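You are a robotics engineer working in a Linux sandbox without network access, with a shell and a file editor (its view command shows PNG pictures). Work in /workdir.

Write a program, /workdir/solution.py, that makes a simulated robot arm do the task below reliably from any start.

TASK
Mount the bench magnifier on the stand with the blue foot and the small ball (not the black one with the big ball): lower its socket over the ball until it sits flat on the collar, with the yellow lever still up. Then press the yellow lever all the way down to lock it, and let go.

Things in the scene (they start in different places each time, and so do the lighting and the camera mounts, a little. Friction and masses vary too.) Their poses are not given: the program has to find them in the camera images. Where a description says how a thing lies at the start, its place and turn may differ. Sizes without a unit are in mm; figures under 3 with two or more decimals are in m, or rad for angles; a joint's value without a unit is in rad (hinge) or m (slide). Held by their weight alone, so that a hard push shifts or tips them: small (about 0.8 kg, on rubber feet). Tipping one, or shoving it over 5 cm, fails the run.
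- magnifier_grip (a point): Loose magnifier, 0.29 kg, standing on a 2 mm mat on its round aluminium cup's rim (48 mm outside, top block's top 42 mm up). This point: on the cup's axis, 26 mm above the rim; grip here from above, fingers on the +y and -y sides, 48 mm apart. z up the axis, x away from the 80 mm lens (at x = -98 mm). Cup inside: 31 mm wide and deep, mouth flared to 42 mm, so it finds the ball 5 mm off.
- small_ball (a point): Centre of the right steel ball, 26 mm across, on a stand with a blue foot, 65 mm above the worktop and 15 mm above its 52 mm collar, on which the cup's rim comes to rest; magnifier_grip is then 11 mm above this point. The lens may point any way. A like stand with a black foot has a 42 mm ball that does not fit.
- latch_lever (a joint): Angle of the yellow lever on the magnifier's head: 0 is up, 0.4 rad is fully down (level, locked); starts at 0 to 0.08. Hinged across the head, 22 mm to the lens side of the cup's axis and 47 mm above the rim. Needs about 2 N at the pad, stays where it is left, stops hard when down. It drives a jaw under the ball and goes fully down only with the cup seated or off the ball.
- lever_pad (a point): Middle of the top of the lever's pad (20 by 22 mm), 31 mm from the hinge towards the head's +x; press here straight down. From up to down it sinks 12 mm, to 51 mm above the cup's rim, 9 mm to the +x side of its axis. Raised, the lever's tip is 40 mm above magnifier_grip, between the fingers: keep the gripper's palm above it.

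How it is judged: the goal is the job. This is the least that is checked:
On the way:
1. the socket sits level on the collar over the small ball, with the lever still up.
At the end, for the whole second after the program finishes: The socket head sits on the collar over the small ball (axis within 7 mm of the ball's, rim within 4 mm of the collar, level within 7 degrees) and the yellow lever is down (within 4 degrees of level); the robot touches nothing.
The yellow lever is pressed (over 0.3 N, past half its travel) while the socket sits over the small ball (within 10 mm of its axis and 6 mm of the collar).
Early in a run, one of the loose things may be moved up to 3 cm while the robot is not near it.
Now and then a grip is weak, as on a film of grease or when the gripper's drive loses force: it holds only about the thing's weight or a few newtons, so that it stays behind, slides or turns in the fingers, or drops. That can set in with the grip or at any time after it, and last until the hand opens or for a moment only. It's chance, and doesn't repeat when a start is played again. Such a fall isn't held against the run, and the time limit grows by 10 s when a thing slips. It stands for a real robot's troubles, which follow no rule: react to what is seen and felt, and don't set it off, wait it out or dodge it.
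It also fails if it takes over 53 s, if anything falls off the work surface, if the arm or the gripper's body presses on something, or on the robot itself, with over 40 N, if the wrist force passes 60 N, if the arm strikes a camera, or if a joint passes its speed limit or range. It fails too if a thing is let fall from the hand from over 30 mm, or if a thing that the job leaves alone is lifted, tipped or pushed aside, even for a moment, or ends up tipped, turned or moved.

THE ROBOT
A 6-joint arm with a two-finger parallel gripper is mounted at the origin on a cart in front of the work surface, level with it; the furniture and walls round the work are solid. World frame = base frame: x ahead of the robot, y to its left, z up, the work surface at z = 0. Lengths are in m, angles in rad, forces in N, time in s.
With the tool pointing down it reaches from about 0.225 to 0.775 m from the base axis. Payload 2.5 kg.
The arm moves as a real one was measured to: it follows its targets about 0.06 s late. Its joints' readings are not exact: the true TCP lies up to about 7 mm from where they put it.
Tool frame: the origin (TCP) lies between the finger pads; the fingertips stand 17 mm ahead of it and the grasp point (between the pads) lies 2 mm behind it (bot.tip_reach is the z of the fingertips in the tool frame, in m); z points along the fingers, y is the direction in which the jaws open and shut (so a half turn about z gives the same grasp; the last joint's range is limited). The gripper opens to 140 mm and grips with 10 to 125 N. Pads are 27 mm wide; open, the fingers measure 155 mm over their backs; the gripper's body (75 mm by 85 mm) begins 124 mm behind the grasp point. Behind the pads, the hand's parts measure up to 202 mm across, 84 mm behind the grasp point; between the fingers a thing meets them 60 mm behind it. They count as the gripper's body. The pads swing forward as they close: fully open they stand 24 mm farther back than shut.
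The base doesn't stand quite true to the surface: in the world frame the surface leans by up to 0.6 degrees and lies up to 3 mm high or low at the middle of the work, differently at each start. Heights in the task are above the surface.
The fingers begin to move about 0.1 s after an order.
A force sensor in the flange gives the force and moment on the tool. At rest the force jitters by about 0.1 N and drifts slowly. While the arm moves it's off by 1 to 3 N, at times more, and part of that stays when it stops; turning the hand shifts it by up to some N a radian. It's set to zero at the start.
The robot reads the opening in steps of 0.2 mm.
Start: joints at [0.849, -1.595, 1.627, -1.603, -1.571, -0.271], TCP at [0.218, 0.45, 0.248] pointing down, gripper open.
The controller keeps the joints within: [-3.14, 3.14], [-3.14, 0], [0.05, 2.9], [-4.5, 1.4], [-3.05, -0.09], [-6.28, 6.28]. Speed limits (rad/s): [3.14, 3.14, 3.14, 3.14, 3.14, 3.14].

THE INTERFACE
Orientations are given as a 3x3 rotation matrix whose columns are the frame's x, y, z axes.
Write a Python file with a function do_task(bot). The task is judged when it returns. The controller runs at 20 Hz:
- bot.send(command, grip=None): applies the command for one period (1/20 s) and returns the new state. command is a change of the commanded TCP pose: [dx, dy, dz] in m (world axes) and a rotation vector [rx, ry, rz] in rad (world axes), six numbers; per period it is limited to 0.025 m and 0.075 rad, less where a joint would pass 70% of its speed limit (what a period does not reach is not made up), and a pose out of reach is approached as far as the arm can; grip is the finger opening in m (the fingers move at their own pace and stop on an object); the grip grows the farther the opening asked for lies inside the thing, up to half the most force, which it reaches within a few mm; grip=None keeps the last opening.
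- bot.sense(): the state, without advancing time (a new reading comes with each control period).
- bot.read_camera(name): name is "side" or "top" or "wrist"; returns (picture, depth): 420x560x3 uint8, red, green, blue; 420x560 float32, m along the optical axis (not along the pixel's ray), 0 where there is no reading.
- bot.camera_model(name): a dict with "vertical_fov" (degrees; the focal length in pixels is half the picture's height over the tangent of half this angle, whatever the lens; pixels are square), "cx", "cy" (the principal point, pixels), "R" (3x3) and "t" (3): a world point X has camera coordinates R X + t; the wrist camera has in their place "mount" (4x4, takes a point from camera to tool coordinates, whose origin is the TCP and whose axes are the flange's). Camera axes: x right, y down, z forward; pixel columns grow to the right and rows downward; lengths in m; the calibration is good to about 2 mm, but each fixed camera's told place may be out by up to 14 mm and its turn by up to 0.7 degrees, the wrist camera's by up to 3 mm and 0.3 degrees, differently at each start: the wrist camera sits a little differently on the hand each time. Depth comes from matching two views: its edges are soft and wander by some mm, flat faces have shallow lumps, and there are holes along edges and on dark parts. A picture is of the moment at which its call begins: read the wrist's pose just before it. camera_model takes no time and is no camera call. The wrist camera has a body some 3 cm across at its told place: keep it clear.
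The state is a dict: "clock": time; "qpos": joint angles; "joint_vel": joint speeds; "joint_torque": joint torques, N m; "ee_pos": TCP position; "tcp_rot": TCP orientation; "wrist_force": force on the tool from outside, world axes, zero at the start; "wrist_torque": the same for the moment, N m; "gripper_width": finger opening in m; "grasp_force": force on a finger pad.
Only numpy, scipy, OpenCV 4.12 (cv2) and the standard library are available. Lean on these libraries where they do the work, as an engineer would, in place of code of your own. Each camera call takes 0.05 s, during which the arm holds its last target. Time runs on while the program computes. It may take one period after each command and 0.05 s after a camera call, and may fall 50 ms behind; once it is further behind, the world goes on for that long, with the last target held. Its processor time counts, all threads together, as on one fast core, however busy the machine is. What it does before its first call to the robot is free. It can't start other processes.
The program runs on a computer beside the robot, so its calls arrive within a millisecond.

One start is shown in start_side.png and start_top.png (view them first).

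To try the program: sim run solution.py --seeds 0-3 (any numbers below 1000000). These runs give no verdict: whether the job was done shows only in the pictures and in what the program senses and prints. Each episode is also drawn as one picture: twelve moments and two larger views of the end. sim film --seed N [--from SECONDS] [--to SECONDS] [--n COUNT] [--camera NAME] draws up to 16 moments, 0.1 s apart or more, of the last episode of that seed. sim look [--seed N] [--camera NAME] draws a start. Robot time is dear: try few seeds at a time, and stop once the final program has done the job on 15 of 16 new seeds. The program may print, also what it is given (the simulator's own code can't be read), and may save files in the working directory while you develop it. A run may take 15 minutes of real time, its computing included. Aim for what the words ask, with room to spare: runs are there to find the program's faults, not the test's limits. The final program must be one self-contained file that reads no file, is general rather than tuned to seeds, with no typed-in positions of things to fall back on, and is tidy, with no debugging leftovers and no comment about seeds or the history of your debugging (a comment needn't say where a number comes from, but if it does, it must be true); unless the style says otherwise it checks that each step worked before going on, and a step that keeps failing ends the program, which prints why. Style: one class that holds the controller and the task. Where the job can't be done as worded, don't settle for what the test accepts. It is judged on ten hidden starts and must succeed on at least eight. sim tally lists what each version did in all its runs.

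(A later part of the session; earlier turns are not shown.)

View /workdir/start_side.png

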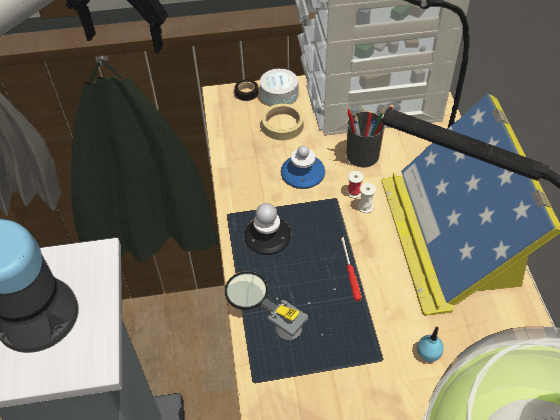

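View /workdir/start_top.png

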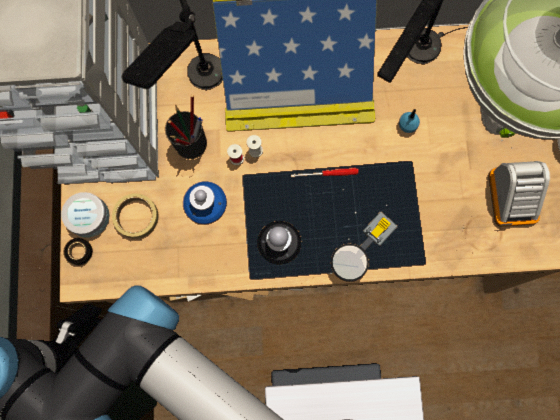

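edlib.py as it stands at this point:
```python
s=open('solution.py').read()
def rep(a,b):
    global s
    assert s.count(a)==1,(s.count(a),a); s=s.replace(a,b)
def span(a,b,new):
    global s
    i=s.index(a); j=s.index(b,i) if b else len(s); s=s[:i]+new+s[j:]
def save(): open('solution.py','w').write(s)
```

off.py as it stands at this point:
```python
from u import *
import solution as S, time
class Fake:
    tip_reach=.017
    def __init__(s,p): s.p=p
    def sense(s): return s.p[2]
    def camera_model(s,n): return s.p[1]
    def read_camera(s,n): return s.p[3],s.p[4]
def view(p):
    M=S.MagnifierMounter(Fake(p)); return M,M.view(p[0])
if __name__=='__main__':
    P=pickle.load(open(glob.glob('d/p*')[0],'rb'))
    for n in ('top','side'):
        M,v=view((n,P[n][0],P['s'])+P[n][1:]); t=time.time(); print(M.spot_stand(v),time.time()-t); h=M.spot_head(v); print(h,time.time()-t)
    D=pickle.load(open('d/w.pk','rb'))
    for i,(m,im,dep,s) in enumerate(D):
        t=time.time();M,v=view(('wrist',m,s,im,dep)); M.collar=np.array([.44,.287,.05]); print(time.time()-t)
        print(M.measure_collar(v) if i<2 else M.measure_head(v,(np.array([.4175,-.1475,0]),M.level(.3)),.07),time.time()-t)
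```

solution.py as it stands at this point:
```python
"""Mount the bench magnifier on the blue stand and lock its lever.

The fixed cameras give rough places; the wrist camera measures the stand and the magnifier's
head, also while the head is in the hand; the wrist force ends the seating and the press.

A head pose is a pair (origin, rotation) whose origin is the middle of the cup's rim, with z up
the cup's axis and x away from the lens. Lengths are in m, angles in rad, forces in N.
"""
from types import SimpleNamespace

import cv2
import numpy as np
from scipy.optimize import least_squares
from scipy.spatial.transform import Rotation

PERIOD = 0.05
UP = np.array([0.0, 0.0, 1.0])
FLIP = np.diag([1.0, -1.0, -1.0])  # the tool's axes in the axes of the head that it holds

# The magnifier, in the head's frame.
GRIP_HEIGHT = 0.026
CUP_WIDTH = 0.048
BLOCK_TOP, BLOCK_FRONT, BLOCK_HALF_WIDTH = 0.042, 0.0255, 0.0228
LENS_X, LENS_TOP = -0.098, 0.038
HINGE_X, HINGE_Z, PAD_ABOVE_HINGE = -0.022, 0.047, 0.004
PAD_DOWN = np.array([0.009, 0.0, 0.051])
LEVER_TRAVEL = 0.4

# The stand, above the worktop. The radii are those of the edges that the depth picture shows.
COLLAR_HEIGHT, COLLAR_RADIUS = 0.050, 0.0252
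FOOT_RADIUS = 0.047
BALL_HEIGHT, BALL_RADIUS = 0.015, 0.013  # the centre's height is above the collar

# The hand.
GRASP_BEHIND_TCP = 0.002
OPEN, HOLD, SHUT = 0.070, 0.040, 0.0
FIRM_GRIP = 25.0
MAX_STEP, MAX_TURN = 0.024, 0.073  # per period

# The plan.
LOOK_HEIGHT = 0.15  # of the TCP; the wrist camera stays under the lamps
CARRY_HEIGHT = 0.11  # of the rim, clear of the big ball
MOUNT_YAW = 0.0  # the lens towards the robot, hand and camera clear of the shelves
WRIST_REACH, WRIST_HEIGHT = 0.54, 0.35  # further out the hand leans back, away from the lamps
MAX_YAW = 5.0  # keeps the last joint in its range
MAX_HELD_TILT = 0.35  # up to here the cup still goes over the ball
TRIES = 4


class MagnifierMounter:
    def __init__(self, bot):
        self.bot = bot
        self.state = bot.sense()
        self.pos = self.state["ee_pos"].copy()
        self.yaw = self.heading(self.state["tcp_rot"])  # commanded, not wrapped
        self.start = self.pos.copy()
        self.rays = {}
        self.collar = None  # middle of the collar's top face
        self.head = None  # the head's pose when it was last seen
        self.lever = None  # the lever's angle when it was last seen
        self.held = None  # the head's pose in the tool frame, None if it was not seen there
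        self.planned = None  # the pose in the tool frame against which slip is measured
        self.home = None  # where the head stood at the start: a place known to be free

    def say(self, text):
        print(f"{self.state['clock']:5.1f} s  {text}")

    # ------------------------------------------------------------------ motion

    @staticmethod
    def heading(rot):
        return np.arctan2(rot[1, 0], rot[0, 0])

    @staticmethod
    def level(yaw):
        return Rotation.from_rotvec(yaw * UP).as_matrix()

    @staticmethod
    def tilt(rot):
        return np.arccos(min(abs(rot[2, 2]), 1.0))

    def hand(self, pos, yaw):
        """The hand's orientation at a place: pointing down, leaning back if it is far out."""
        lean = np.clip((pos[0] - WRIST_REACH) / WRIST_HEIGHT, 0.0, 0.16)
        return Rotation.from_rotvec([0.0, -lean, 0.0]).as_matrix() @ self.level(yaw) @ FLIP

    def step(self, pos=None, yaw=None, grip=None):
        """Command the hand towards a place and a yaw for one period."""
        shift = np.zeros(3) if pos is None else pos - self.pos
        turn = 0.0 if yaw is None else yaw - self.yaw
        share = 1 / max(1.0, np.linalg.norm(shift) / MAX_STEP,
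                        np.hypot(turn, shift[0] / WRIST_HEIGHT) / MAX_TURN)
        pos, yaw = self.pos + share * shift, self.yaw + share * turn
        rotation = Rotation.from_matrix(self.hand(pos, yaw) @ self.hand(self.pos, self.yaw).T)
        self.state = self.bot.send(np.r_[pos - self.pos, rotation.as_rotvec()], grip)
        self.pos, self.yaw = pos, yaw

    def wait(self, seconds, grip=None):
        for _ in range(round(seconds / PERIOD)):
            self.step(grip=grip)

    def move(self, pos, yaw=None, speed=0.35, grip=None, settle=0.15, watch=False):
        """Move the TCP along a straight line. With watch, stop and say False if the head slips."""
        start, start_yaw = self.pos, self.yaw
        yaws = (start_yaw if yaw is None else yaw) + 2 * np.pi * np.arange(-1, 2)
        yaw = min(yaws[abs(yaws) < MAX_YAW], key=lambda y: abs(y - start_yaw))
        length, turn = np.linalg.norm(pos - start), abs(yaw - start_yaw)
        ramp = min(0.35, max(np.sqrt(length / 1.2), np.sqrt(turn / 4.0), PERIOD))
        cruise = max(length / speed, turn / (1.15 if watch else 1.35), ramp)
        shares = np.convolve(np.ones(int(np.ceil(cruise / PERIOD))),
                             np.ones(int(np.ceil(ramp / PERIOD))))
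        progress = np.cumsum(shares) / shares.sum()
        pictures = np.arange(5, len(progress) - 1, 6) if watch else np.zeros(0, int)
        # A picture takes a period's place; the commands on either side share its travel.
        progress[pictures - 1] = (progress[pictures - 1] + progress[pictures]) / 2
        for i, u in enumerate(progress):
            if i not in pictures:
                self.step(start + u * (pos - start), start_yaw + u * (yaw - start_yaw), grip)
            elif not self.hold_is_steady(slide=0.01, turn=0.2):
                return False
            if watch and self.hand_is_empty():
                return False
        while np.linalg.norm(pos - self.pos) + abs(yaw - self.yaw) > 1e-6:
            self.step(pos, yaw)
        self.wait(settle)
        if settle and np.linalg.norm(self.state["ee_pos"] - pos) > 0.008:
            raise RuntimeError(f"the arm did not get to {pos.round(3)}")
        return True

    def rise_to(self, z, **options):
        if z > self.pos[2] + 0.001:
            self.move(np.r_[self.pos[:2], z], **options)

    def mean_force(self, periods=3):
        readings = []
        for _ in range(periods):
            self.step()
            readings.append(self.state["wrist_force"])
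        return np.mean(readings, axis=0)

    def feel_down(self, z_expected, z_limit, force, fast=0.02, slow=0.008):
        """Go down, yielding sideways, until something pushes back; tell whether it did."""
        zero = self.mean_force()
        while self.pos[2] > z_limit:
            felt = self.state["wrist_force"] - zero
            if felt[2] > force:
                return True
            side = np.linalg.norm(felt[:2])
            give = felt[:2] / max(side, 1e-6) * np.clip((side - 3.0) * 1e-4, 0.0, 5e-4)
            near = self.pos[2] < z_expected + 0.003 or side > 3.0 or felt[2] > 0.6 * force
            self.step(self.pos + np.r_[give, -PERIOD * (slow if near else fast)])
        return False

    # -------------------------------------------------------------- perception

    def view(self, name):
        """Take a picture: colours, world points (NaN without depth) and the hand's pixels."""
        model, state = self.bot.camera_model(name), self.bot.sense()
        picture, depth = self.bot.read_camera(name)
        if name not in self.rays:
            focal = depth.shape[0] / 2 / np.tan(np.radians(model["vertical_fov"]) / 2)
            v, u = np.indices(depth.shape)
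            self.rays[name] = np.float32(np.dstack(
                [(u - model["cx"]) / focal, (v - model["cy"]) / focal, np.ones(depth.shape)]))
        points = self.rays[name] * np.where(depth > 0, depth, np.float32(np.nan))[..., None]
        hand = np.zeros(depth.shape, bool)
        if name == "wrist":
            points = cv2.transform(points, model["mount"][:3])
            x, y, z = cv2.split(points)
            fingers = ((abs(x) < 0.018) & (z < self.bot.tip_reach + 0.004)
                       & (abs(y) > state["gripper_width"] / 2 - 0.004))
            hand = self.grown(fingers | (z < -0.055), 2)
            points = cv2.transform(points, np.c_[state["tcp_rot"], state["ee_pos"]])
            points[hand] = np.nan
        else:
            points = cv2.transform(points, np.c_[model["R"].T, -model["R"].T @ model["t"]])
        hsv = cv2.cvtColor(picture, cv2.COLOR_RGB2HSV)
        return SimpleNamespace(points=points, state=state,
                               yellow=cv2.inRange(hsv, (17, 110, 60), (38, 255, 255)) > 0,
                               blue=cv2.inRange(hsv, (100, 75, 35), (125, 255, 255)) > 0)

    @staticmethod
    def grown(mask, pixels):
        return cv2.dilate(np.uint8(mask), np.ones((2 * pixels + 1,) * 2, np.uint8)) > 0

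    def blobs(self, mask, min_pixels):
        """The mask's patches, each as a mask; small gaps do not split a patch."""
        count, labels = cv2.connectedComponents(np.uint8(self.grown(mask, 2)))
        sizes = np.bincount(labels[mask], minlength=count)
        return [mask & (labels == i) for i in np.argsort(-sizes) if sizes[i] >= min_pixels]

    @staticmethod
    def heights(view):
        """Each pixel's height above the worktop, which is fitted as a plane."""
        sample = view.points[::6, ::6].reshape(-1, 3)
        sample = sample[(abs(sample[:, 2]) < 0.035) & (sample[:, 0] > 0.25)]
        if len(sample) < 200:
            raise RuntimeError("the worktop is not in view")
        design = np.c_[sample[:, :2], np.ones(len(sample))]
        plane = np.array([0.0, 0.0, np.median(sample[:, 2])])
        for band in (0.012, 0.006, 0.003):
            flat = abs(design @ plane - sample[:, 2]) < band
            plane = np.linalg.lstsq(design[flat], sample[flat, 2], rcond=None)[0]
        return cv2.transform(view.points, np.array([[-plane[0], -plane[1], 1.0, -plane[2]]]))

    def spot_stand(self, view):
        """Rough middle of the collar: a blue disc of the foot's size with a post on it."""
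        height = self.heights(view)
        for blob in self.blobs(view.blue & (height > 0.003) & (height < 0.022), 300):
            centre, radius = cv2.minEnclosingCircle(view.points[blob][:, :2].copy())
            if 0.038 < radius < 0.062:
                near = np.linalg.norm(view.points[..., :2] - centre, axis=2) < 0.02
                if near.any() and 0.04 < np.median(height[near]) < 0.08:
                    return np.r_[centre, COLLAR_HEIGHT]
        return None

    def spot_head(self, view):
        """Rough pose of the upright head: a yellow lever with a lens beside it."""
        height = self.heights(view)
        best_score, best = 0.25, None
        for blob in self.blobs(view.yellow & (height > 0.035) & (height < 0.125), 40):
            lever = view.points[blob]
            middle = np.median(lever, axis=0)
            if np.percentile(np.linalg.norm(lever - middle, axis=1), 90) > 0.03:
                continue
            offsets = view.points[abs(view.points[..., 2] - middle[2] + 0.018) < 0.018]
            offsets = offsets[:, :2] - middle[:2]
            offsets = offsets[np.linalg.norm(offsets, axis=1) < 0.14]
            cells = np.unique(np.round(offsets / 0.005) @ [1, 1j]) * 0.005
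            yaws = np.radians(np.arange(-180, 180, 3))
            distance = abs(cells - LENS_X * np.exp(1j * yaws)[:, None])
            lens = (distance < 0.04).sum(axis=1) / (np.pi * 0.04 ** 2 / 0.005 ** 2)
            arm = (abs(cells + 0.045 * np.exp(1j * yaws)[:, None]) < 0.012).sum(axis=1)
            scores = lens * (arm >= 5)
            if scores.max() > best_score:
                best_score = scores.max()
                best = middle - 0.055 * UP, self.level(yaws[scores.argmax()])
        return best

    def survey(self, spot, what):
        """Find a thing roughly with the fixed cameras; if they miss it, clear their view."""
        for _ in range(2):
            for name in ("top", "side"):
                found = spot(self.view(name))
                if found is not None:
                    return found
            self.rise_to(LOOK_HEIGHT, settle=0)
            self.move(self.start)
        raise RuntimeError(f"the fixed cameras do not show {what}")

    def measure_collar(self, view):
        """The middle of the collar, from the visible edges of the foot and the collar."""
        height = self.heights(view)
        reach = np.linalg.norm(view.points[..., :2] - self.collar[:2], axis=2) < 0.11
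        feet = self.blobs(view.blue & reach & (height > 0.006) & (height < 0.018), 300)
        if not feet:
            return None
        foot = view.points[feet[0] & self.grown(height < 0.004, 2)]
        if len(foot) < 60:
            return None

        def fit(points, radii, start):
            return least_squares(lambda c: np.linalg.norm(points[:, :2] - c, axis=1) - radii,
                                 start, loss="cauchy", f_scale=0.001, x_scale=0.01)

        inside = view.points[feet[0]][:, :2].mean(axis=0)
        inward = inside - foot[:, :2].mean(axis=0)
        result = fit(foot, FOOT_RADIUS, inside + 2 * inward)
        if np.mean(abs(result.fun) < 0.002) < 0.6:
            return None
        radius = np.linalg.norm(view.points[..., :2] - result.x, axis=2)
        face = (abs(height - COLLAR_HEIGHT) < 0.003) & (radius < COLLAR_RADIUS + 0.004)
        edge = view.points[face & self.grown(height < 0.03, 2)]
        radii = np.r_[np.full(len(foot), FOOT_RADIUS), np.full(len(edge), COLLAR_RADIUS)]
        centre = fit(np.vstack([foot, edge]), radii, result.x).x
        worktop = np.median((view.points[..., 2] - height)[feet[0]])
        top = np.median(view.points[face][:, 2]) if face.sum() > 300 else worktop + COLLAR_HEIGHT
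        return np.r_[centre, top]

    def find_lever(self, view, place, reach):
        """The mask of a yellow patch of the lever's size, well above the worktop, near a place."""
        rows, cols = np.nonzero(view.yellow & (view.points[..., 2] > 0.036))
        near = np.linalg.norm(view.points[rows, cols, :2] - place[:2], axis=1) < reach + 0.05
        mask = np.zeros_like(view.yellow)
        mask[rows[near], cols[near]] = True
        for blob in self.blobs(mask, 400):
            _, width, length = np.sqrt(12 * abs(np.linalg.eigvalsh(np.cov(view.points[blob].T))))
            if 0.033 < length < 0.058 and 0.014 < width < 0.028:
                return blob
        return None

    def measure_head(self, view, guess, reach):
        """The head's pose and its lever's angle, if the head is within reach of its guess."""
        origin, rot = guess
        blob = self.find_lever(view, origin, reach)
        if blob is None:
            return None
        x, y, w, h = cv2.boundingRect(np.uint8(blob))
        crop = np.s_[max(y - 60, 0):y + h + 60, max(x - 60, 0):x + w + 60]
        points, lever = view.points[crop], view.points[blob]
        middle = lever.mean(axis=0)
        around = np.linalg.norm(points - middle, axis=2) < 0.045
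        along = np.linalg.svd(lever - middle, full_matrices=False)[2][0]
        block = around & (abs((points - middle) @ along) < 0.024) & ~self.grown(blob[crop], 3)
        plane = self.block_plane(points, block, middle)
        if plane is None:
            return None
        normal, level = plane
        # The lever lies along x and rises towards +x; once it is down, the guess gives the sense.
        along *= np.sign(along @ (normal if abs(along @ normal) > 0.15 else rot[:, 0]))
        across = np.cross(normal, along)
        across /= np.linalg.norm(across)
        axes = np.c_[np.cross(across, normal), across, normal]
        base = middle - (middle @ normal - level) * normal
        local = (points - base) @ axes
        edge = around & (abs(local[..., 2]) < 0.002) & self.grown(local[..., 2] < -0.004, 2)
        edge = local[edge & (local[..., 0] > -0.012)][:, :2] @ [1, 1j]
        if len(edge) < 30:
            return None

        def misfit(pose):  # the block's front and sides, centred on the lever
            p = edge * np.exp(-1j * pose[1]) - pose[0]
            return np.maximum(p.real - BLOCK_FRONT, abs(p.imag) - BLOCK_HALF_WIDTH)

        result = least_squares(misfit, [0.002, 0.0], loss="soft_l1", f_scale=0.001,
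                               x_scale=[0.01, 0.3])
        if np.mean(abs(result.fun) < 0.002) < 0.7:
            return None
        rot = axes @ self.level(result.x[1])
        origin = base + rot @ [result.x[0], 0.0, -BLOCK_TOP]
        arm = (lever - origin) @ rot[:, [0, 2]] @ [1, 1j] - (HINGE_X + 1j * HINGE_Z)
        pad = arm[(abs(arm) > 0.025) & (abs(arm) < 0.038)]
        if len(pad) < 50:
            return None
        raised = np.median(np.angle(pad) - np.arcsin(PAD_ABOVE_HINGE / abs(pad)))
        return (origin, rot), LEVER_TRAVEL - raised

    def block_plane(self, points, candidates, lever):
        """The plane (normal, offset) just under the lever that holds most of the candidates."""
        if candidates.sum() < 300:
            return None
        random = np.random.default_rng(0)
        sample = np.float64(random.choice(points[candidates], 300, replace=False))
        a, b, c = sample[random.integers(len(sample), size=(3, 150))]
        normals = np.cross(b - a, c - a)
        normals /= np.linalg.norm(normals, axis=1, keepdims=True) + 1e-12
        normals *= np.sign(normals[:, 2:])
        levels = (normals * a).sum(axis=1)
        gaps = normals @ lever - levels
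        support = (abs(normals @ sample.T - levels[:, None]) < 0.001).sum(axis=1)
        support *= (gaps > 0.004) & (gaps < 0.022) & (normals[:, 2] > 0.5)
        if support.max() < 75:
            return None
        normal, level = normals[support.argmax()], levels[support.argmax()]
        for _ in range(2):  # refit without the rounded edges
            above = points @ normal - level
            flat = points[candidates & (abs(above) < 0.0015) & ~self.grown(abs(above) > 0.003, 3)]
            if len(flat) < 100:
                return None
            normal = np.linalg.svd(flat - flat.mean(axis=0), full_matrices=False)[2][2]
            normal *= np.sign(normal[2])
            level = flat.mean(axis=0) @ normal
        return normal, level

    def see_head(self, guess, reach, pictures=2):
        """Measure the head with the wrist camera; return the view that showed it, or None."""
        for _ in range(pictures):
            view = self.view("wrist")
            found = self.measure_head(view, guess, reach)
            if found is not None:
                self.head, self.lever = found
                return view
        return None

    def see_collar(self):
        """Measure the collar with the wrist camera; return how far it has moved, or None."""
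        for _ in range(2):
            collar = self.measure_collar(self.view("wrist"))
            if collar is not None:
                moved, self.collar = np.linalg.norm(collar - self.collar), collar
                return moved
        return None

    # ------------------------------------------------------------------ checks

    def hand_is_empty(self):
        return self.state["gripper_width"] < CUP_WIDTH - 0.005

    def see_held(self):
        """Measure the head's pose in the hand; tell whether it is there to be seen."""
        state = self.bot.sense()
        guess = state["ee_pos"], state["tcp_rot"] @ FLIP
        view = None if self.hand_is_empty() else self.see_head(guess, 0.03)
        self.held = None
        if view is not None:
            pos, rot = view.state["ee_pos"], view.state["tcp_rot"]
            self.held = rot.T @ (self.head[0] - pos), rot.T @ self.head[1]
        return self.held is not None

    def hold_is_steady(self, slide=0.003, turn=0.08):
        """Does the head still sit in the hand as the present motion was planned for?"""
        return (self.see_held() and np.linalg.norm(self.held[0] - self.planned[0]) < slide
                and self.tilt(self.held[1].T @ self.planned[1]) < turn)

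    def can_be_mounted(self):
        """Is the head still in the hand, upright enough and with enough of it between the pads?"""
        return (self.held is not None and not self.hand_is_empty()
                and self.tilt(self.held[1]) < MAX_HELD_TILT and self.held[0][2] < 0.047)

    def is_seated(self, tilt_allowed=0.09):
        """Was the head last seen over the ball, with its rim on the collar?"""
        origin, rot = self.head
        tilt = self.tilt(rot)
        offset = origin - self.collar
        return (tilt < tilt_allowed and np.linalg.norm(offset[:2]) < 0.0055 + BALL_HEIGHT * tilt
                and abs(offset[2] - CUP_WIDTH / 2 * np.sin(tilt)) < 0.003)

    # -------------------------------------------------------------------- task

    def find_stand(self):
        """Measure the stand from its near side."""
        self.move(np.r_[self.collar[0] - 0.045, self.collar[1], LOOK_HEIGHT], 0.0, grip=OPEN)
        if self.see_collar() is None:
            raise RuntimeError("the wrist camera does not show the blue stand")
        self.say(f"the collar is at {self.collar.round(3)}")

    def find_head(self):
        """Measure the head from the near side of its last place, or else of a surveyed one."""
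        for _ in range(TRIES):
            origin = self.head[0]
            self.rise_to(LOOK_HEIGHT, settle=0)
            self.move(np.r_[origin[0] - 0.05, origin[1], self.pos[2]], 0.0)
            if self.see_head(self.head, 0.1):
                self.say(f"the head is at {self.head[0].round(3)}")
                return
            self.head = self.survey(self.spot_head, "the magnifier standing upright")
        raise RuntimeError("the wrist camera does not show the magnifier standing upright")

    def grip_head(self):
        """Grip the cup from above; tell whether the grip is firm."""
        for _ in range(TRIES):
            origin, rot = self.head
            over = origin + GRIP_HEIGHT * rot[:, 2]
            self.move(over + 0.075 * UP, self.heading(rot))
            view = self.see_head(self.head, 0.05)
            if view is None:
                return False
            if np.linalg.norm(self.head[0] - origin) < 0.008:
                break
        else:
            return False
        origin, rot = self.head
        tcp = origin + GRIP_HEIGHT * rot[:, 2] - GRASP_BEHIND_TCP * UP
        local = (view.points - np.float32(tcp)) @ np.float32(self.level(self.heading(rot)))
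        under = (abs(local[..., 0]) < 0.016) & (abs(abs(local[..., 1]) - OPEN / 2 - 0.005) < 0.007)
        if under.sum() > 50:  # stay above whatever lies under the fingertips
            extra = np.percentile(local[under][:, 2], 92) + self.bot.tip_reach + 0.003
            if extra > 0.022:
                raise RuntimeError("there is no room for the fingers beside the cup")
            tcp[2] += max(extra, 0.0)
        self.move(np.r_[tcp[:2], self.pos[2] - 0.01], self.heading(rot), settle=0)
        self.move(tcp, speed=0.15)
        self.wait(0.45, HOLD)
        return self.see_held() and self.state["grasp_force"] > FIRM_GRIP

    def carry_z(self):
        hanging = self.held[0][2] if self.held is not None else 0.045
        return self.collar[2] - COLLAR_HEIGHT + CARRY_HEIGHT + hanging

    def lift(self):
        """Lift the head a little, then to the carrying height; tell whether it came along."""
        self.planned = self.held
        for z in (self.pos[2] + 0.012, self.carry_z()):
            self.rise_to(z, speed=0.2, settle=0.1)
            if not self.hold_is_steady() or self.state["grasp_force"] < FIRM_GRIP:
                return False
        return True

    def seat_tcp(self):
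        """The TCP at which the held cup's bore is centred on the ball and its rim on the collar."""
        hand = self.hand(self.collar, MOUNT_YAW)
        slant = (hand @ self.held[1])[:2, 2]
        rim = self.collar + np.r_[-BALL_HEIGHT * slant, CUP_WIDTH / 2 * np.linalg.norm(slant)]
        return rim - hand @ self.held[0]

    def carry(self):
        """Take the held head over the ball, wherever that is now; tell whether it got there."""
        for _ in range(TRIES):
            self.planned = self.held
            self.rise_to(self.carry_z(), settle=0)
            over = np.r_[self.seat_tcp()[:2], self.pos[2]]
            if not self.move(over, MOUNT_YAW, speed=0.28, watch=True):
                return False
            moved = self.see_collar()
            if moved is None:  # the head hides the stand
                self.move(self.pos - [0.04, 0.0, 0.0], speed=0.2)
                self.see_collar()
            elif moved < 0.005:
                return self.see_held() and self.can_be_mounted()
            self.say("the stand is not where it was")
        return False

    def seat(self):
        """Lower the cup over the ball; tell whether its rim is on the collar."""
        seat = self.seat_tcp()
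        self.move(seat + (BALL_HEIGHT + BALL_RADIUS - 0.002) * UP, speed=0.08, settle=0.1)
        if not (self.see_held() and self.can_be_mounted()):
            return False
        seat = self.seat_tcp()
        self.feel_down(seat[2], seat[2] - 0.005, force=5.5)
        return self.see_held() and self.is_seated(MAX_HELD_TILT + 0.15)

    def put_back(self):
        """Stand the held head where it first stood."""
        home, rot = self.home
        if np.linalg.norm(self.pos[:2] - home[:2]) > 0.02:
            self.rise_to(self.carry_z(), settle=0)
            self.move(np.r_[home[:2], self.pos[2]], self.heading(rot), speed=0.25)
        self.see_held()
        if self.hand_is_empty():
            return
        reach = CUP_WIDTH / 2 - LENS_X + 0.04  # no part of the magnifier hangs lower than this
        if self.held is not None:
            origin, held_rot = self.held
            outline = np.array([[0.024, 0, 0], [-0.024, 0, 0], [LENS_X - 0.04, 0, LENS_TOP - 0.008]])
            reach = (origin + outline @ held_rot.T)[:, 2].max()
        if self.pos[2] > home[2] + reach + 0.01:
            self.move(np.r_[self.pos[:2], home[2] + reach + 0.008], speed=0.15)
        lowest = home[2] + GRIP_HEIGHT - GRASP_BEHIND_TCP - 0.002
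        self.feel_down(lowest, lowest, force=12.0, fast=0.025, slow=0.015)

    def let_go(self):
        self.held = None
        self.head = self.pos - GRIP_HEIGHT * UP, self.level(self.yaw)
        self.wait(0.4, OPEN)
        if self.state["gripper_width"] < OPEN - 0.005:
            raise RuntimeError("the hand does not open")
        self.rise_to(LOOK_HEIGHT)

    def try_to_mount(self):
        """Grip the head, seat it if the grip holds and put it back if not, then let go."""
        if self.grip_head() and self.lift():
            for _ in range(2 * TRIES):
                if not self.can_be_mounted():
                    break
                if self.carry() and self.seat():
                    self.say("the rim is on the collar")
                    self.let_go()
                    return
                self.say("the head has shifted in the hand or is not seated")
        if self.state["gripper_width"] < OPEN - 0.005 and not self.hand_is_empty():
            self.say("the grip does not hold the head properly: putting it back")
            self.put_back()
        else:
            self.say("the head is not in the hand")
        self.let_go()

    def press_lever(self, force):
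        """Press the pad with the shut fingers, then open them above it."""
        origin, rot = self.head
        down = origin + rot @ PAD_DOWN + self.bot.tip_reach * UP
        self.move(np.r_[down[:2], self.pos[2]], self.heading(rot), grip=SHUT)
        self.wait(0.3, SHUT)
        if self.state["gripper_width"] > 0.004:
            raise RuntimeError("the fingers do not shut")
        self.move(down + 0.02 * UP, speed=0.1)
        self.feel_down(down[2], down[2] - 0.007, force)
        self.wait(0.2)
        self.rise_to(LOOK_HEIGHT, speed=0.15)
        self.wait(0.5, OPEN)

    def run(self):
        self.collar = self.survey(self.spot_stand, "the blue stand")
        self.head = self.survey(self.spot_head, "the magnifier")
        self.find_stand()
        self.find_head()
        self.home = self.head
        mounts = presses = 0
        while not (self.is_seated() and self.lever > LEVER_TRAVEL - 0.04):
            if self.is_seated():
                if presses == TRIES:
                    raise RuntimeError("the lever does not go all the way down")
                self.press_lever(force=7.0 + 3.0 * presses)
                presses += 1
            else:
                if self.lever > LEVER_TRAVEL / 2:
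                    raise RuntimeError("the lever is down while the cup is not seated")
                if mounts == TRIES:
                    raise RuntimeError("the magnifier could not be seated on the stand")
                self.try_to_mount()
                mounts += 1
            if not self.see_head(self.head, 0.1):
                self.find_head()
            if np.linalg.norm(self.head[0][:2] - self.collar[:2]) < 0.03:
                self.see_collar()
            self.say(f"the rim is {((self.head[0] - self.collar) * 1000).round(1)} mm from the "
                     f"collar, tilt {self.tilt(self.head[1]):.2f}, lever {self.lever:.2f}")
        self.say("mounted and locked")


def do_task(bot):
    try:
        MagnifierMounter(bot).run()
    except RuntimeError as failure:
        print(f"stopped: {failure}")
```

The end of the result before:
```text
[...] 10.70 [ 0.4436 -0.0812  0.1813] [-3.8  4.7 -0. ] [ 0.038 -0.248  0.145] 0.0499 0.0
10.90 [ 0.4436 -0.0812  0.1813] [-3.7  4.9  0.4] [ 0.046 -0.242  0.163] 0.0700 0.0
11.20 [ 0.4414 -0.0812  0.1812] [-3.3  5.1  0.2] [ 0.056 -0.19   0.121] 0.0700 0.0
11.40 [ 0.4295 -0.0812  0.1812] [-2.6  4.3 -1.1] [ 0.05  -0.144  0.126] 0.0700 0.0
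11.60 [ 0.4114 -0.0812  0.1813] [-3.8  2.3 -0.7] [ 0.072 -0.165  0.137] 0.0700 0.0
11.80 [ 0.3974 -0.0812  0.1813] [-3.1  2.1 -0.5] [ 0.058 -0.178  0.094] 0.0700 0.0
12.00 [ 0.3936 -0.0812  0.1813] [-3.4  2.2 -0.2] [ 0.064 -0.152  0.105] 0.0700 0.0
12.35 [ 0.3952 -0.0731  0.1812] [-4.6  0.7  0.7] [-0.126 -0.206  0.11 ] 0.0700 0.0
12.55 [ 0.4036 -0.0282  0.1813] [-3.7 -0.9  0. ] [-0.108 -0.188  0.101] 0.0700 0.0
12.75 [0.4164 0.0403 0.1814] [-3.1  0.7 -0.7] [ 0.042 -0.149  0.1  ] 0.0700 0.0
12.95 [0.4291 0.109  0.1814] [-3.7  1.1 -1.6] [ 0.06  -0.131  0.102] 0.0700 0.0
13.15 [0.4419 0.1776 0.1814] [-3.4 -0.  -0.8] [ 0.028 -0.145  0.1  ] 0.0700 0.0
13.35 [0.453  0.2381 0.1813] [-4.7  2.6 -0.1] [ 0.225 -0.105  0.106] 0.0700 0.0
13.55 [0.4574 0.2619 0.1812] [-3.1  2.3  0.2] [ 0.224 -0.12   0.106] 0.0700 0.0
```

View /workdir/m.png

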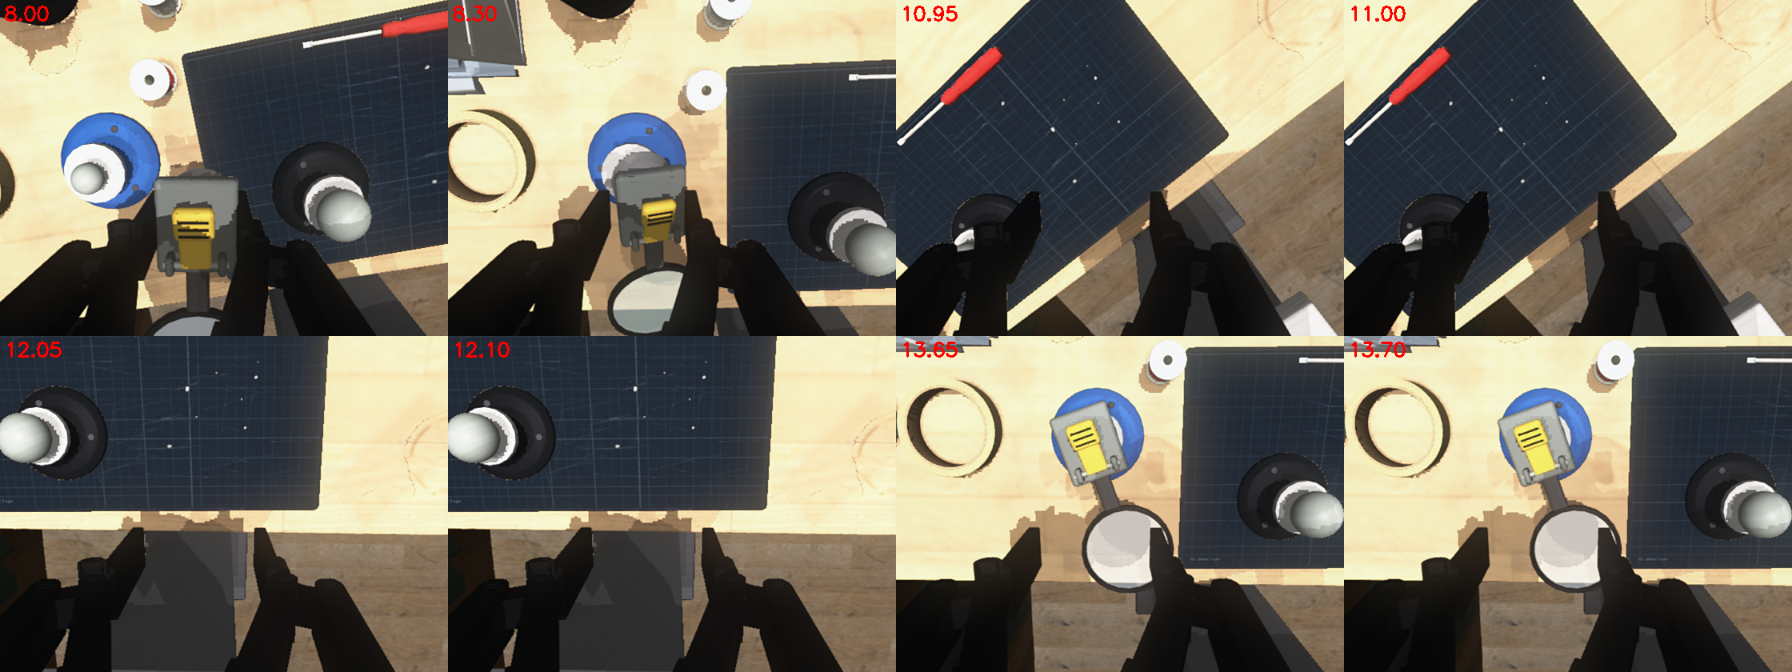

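```bash
cd /workdir; python3 - <<'E'
from edlib import *
span("    def step(self","    def wait",'''    def step(self, pos=None, yaw=None, grip=None):
        """Command the hand to a place and a yaw for one period."""
        pos = self.pos if pos is None else pos
        yaw = self.yaw if yaw is None else yaw
        turn = Rotation.from_matrix(self.hand(pos, yaw) @ self.hand(self.pos, self.yaw).T)
        self.state = self.bot.send(np.r_[pos - self.pos, turn.as_rotvec()], grip)
        self.pos, self.yaw = pos, yaw

''')
span("    def move(self","    def rise_to",'''    def move(self, pos, yaw=None, speed=0.35, grip=None, settle=0.15, watch=False):
        """Move the TCP along a straight line; tell whether it got there.

        With watch it stops when the fingers creep shut, as they do when the head slides out.
        """
        start, start_yaw, width = self.pos, self.yaw, self.state["gripper_width"]
        yaws = (start_yaw if yaw is None else yaw) + 2 * np.pi * np.arange(-1, 2)
        yaw = min(yaws[abs(yaws) < MAX_YAW], key=lambda y: abs(y - start_yaw))
        length, turn = np.linalg.norm(pos - start), abs(yaw - start_yaw)
        ramp = min(0.35, max(np.sqrt(length / 1.2), np.sqrt(turn / 4.0), PERIOD))
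        last_joint = turn + length / NEAREST_REACH  # it also undoes the base's turn
        cruise = max(length / speed, turn / YAW_SPEED, last_joint / JOINT_SPEED, ramp)
        shares = np.convolve(np.ones(int(np.ceil(cruise / PERIOD))),
                             np.ones(int(np.ceil(ramp / PERIOD))))
        for u in np.cumsum(shares) / shares.sum():
            self.step(start + u * (pos - start), start_yaw + u * (yaw - start_yaw), grip)
            if watch and self.state["gripper_width"] < width - 0.0007:
                self.wait(0.25)
                return False
        self.wait(settle)
        if settle and np.linalg.norm(self.state["ee_pos"] - pos) > 0.006:
            raise RuntimeError(f"the arm did not get to {pos.round(3)}")
        return True

''')
rep("MAX_STEP, MAX_TURN = 0.024, 0.073  # per period\n","YAW_SPEED, JOINT_SPEED, NEAREST_REACH = 1.3, 2.1, 0.35  # inside the controller's limits\n")
rep("MAX_HELD_TILT = 0.35","HIGHEST_CARRY = 0.19  # of the TCP\nMAX_GRIP_TILT = 0.6  # up to here the head can be gripped from above\nMAX_HELD_TILT = 0.35")
rep("        self.planned = None  # the pose in the tool frame against which slip is measured\n","")
span("    def hold_is_steady","    def is_seated",'''    def can_be_mounted(self):
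        """Is the head in the hand and upright enough to go over the ball?"""
        return self.see_held() and self.tilt(self.held[1]) < MAX_HELD_TILT

''')
rep("(height > 0.003) & (height < 0.022)","(height > 0.006) & (height < 0.022)")
rep('''        origin, rot = self.head
        tcp = origin''','''        origin, rot = self.head
        if self.tilt(rot) > MAX_GRIP_TILT:
            raise RuntimeError("the magnifier has fallen over")
        tcp = origin''')
span("    def carry_z","    def seat_tcp",'''    def hanging(self):
        """How far the held magnifier's lowest point is below the TCP; the most, if unseen."""
        lens_edge = LENS_X - LENS_RADIUS
        if self.held is None:
            return -lens_edge
        outline = np.array([[CUP_WIDTH / 2, 0.0, 0.0], [-CUP_WIDTH / 2, 0.0, 0.0],
                            [lens_edge, 0.0, LENS_BOTTOM]])
        return (self.held[0] + outline @ self.held[1].T)[:, 2].max()

    def carry_z(self):
        return min(self.collar[2] - COLLAR_HEIGHT + CARRY_HEIGHT + self.hanging(), HIGHEST_CARRY)

    def lift(self):
        """Lift the head a little, then to the carrying height; tell whether it held still."""
        origin, rot = self.held
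        for z in (self.pos[2] + 0.012, self.carry_z()):
            self.rise_to(z, speed=0.2, settle=0.1, watch=True)
            if not (self.see_held() and self.state["grasp_force"] > FIRM_GRIP
                    and np.linalg.norm(self.held[0] - origin) < 0.003
                    and self.tilt(self.held[1].T @ rot) < 0.08):
                return False
        return True

''')
rep("LENS_X, LENS_TOP = -0.098, 0.038","LENS_X, LENS_RADIUS, LENS_BOTTOM = -0.098, 0.040, 0.030")
rep("lens = (distance < 0.04).sum(axis=1) / (np.pi * 0.04 ** 2 / 0.005 ** 2)","lens = (distance < LENS_RADIUS).sum(axis=1) / (np.pi * (LENS_RADIUS / 0.005) ** 2)")
span("    def carry(self","    def let_go",'''    def carry(self):
        """Take the held head over the ball, wherever that is now; tell whether it got there."""
        self.rise_to(self.carry_z(), speed=0.2, settle=0)
        over = np.r_[self.seat_tcp()[:2], self.pos[2]]
        if not self.move(over, MOUNT_YAW, speed=0.3, watch=True):
            self.say("the head is slipping")
            return False
        moved = self.see_collar()
        if moved is not None and moved < 0.005:
            return self.can_be_mounted()
        self.say("the stand is not where it was")
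        if moved is None:  # the head may hide it
            self.move(self.pos - [0.04, 0.0, 0.0], speed=0.2)
            self.see_collar()
        return False

    def seat(self):
        """Lower the cup over the ball; tell whether its rim is on the collar."""
        mouth_on_ball = self.seat_tcp() + (BALL_HEIGHT + BALL_RADIUS - 0.002) * UP
        self.move(mouth_on_ball, speed=0.08, settle=0.1, watch=True)
        if not self.see_held():
            return False
        z = self.seat_tcp()[2]
        self.feel_down(z, z - 0.005, force=5.5)
        return self.see_held() and self.is_seated(MAX_HELD_TILT + 0.15)

    def put_back(self):
        """Stand the held head where it first stood, unless it drops on the way."""
        home, rot = self.home
        if np.linalg.norm(self.pos[:2] - home[:2]) > 0.02:
            self.rise_to(self.carry_z(), speed=0.2, settle=0)
            while not (self.hand_is_empty() or self.move(
                    np.r_[home[:2], self.pos[2]], self.heading(rot), speed=0.3, watch=True)):
                self.say("the head is slipping")
            self.see_held()
        if self.hand_is_empty():
            return
        near_ground = home[2] + self.hanging() + 0.008
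        if self.pos[2] > near_ground:
            self.move(np.r_[self.pos[:2], near_ground], speed=0.15, settle=0.1, watch=True)
        lowest = home[2] + GRIP_HEIGHT - GRASP_BEHIND_TCP - 0.002
        self.feel_down(lowest, lowest, force=12.0, fast=0.025, slow=0.015)

''')
rep('''        """Go down, yielding sideways, until something pushes back; tell whether it did."""
        zero = self.mean_force()
        while self.pos[2] > z_limit:
            felt = self.state["wrist_force"] - zero
            if felt[2] > force:
                return True
''','''        """Go down, yielding sideways, until something pushes back or the fingers close in."""
        zero, width = self.mean_force(), self.state["gripper_width"]
        while self.pos[2] > z_limit and self.state["gripper_width"] > width - 0.003:
            felt = self.state["wrist_force"] - zero
            if felt[2] > force:
                return
''')
rep('''(slow if near else fast)])
        return False
''','''(slow if near else fast)])
''')
rep('''                self.say("the head has shifted in the hand or is not seated")
''','')
save()
E
sed -n '/def try_to_mount/,/def press_lever/p' solution.py
python3 - <<'E'
from off import *
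for f in sorted(glob.glob('d/r*')):
    log,pics=pickle.load(open(f,'rb')); M,v=view(pics[0]); a=M.spot_stand(v); b=M.spot_head(v); print(f,[p[0][0] for p in pics[:4]],a,b and b[0],b and round(M.heading(b[1]),2))
E
```

```text
    def try_to_mount(self):
        """Grip the head, seat it if the grip holds and put it back if not, then let go."""
        if self.grip_head() and self.lift():
            for _ in range(2 * TRIES):
                if not self.can_be_mounted():
                    break
                if self.carry() and self.seat():
                    self.say("the rim is on the collar")
                    self.let_go()
                    return
        if self.state["gripper_width"] < OPEN - 0.005 and not self.hand_is_empty():
            self.say("the grip does not hold the head properly: putting it back")
            self.put_back()
        else:
            self.say("the head is not in the hand")
        self.let_go()

    def press_lever(self, force):
d/r215442318.pk ['t', 't', 'w', 'w'] [0.4695 0.2898 0.05  ] [ 0.5285 -0.1272  0.007 ] -0.1
d/r215442418.pk ['t', 't', 'w', 'w'] [0.5415 0.2797 0.05  ] [ 0.5023 -0.0472  0.0063] 0.68
d/r215445462.pk ['t', 't', 'w', 'w'] [0.4473 0.2948 0.05  ] [ 0.4234 -0.1457 -0.0066] 0.42
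d/r215866350.pk ['t', 't', 'w', 'w'] [0.4335 0.2828 0.05  ] [ 0.4474 -0.1357  0.0039] -2.09
d/r215866560.pk ['t', 't', 'w', 'w'] [0.5223 0.2866 0.05  ] [ 0.4509 -0.0132 -0.0084] 2.15
d/r215869627.pk ['t', 't', 'w', 'w'] [0.4263 0.2799 0.05  ] [ 0.4244 -0.0607  0.0054] -1.73
d/r215910868.pk ['t', 't', 'w', 'w'] [0.544  0.2845 0.05  ] [ 0.4946 -0.1341 -0.0169] 2.3
d/r215976393.pk ['t', 't', 'w', 'w'] [0.4399 0.3094 0.05  ] [ 0.474  -0.063   0.0048] 0.84
d/r215983897.pk ['t', 't', 'w', 'w'] [0.5896 0.2622 0.05  ] [ 0.4642 -0.1013  0.0029] -0.68
d/r216007328.pk ['t', 't', 'w', 'w'] [0.5001 0.2746 0.05  ] [ 0.5016 -0.0247 -0.0062] 1.2
d/r216026783.pk ['t', 't', 'w', 'w'] [0.5442 0.2573 0.05  ] [ 0.483  -0.0803 -0.0041] 1.36
d/r216312074.pk ['t', 't', 'w', 'w'] [0.5896 0.2622 0.05  ] [ 0.4642 -0.1013  0.0029] -0.68
d/r216410020.pk ['t', 't', 'w', 'w'] [0.5364 0.2955 0.05  ] [0.4468 0.0234 0.0036] 1.15
d/r216419781.pk ['t', 't', 'w', 'w'] [0.5406 0.2749 0.05  ] [ 0.5769 -0.1409  0.0078] 1.62
d/r216445516.pk ['t', 't', 'w', 'w'] [0.5637 0.3067 0.05  ] [ 0.4754 -0.0528  0.0048] -2.88
d/r216542258.pk ['t', 't', 'w', 'w'] [0.4658 0.3054 0.05  ] [ 0.5322 -0.1122 -0.0009] 1.1
d/r216547672.pk ['t', 't', 'w', 'w'] [0.4636 0.2973 0.05  ] [ 0.4403 -0.0873 -0.0116] 0.73
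d/r216560655.pk ['t', 't', 'w', 'w'] [0.4785 0.2574 0.05  ] [ 0.4726 -0.1178  0.0061] 0.05
d/r216563647.pk ['t', 't', 'w', 'w'] [0.509  0.2592 0.05  ] [ 0.4339 -0.1155  0.0098] -0.68
d/r216620640.pk ['t', 't', 'w', 'w'] [0.4826 0.2329 0.05  ] [ 0.4512 -0.1569  0.0167] 0.94
d/r216656978.pk ['t', 't', 'w', 'w'] [0.4642 0.3227 0.05  ] [ 0.424  -0.0985 -0.0087] 1.78
```

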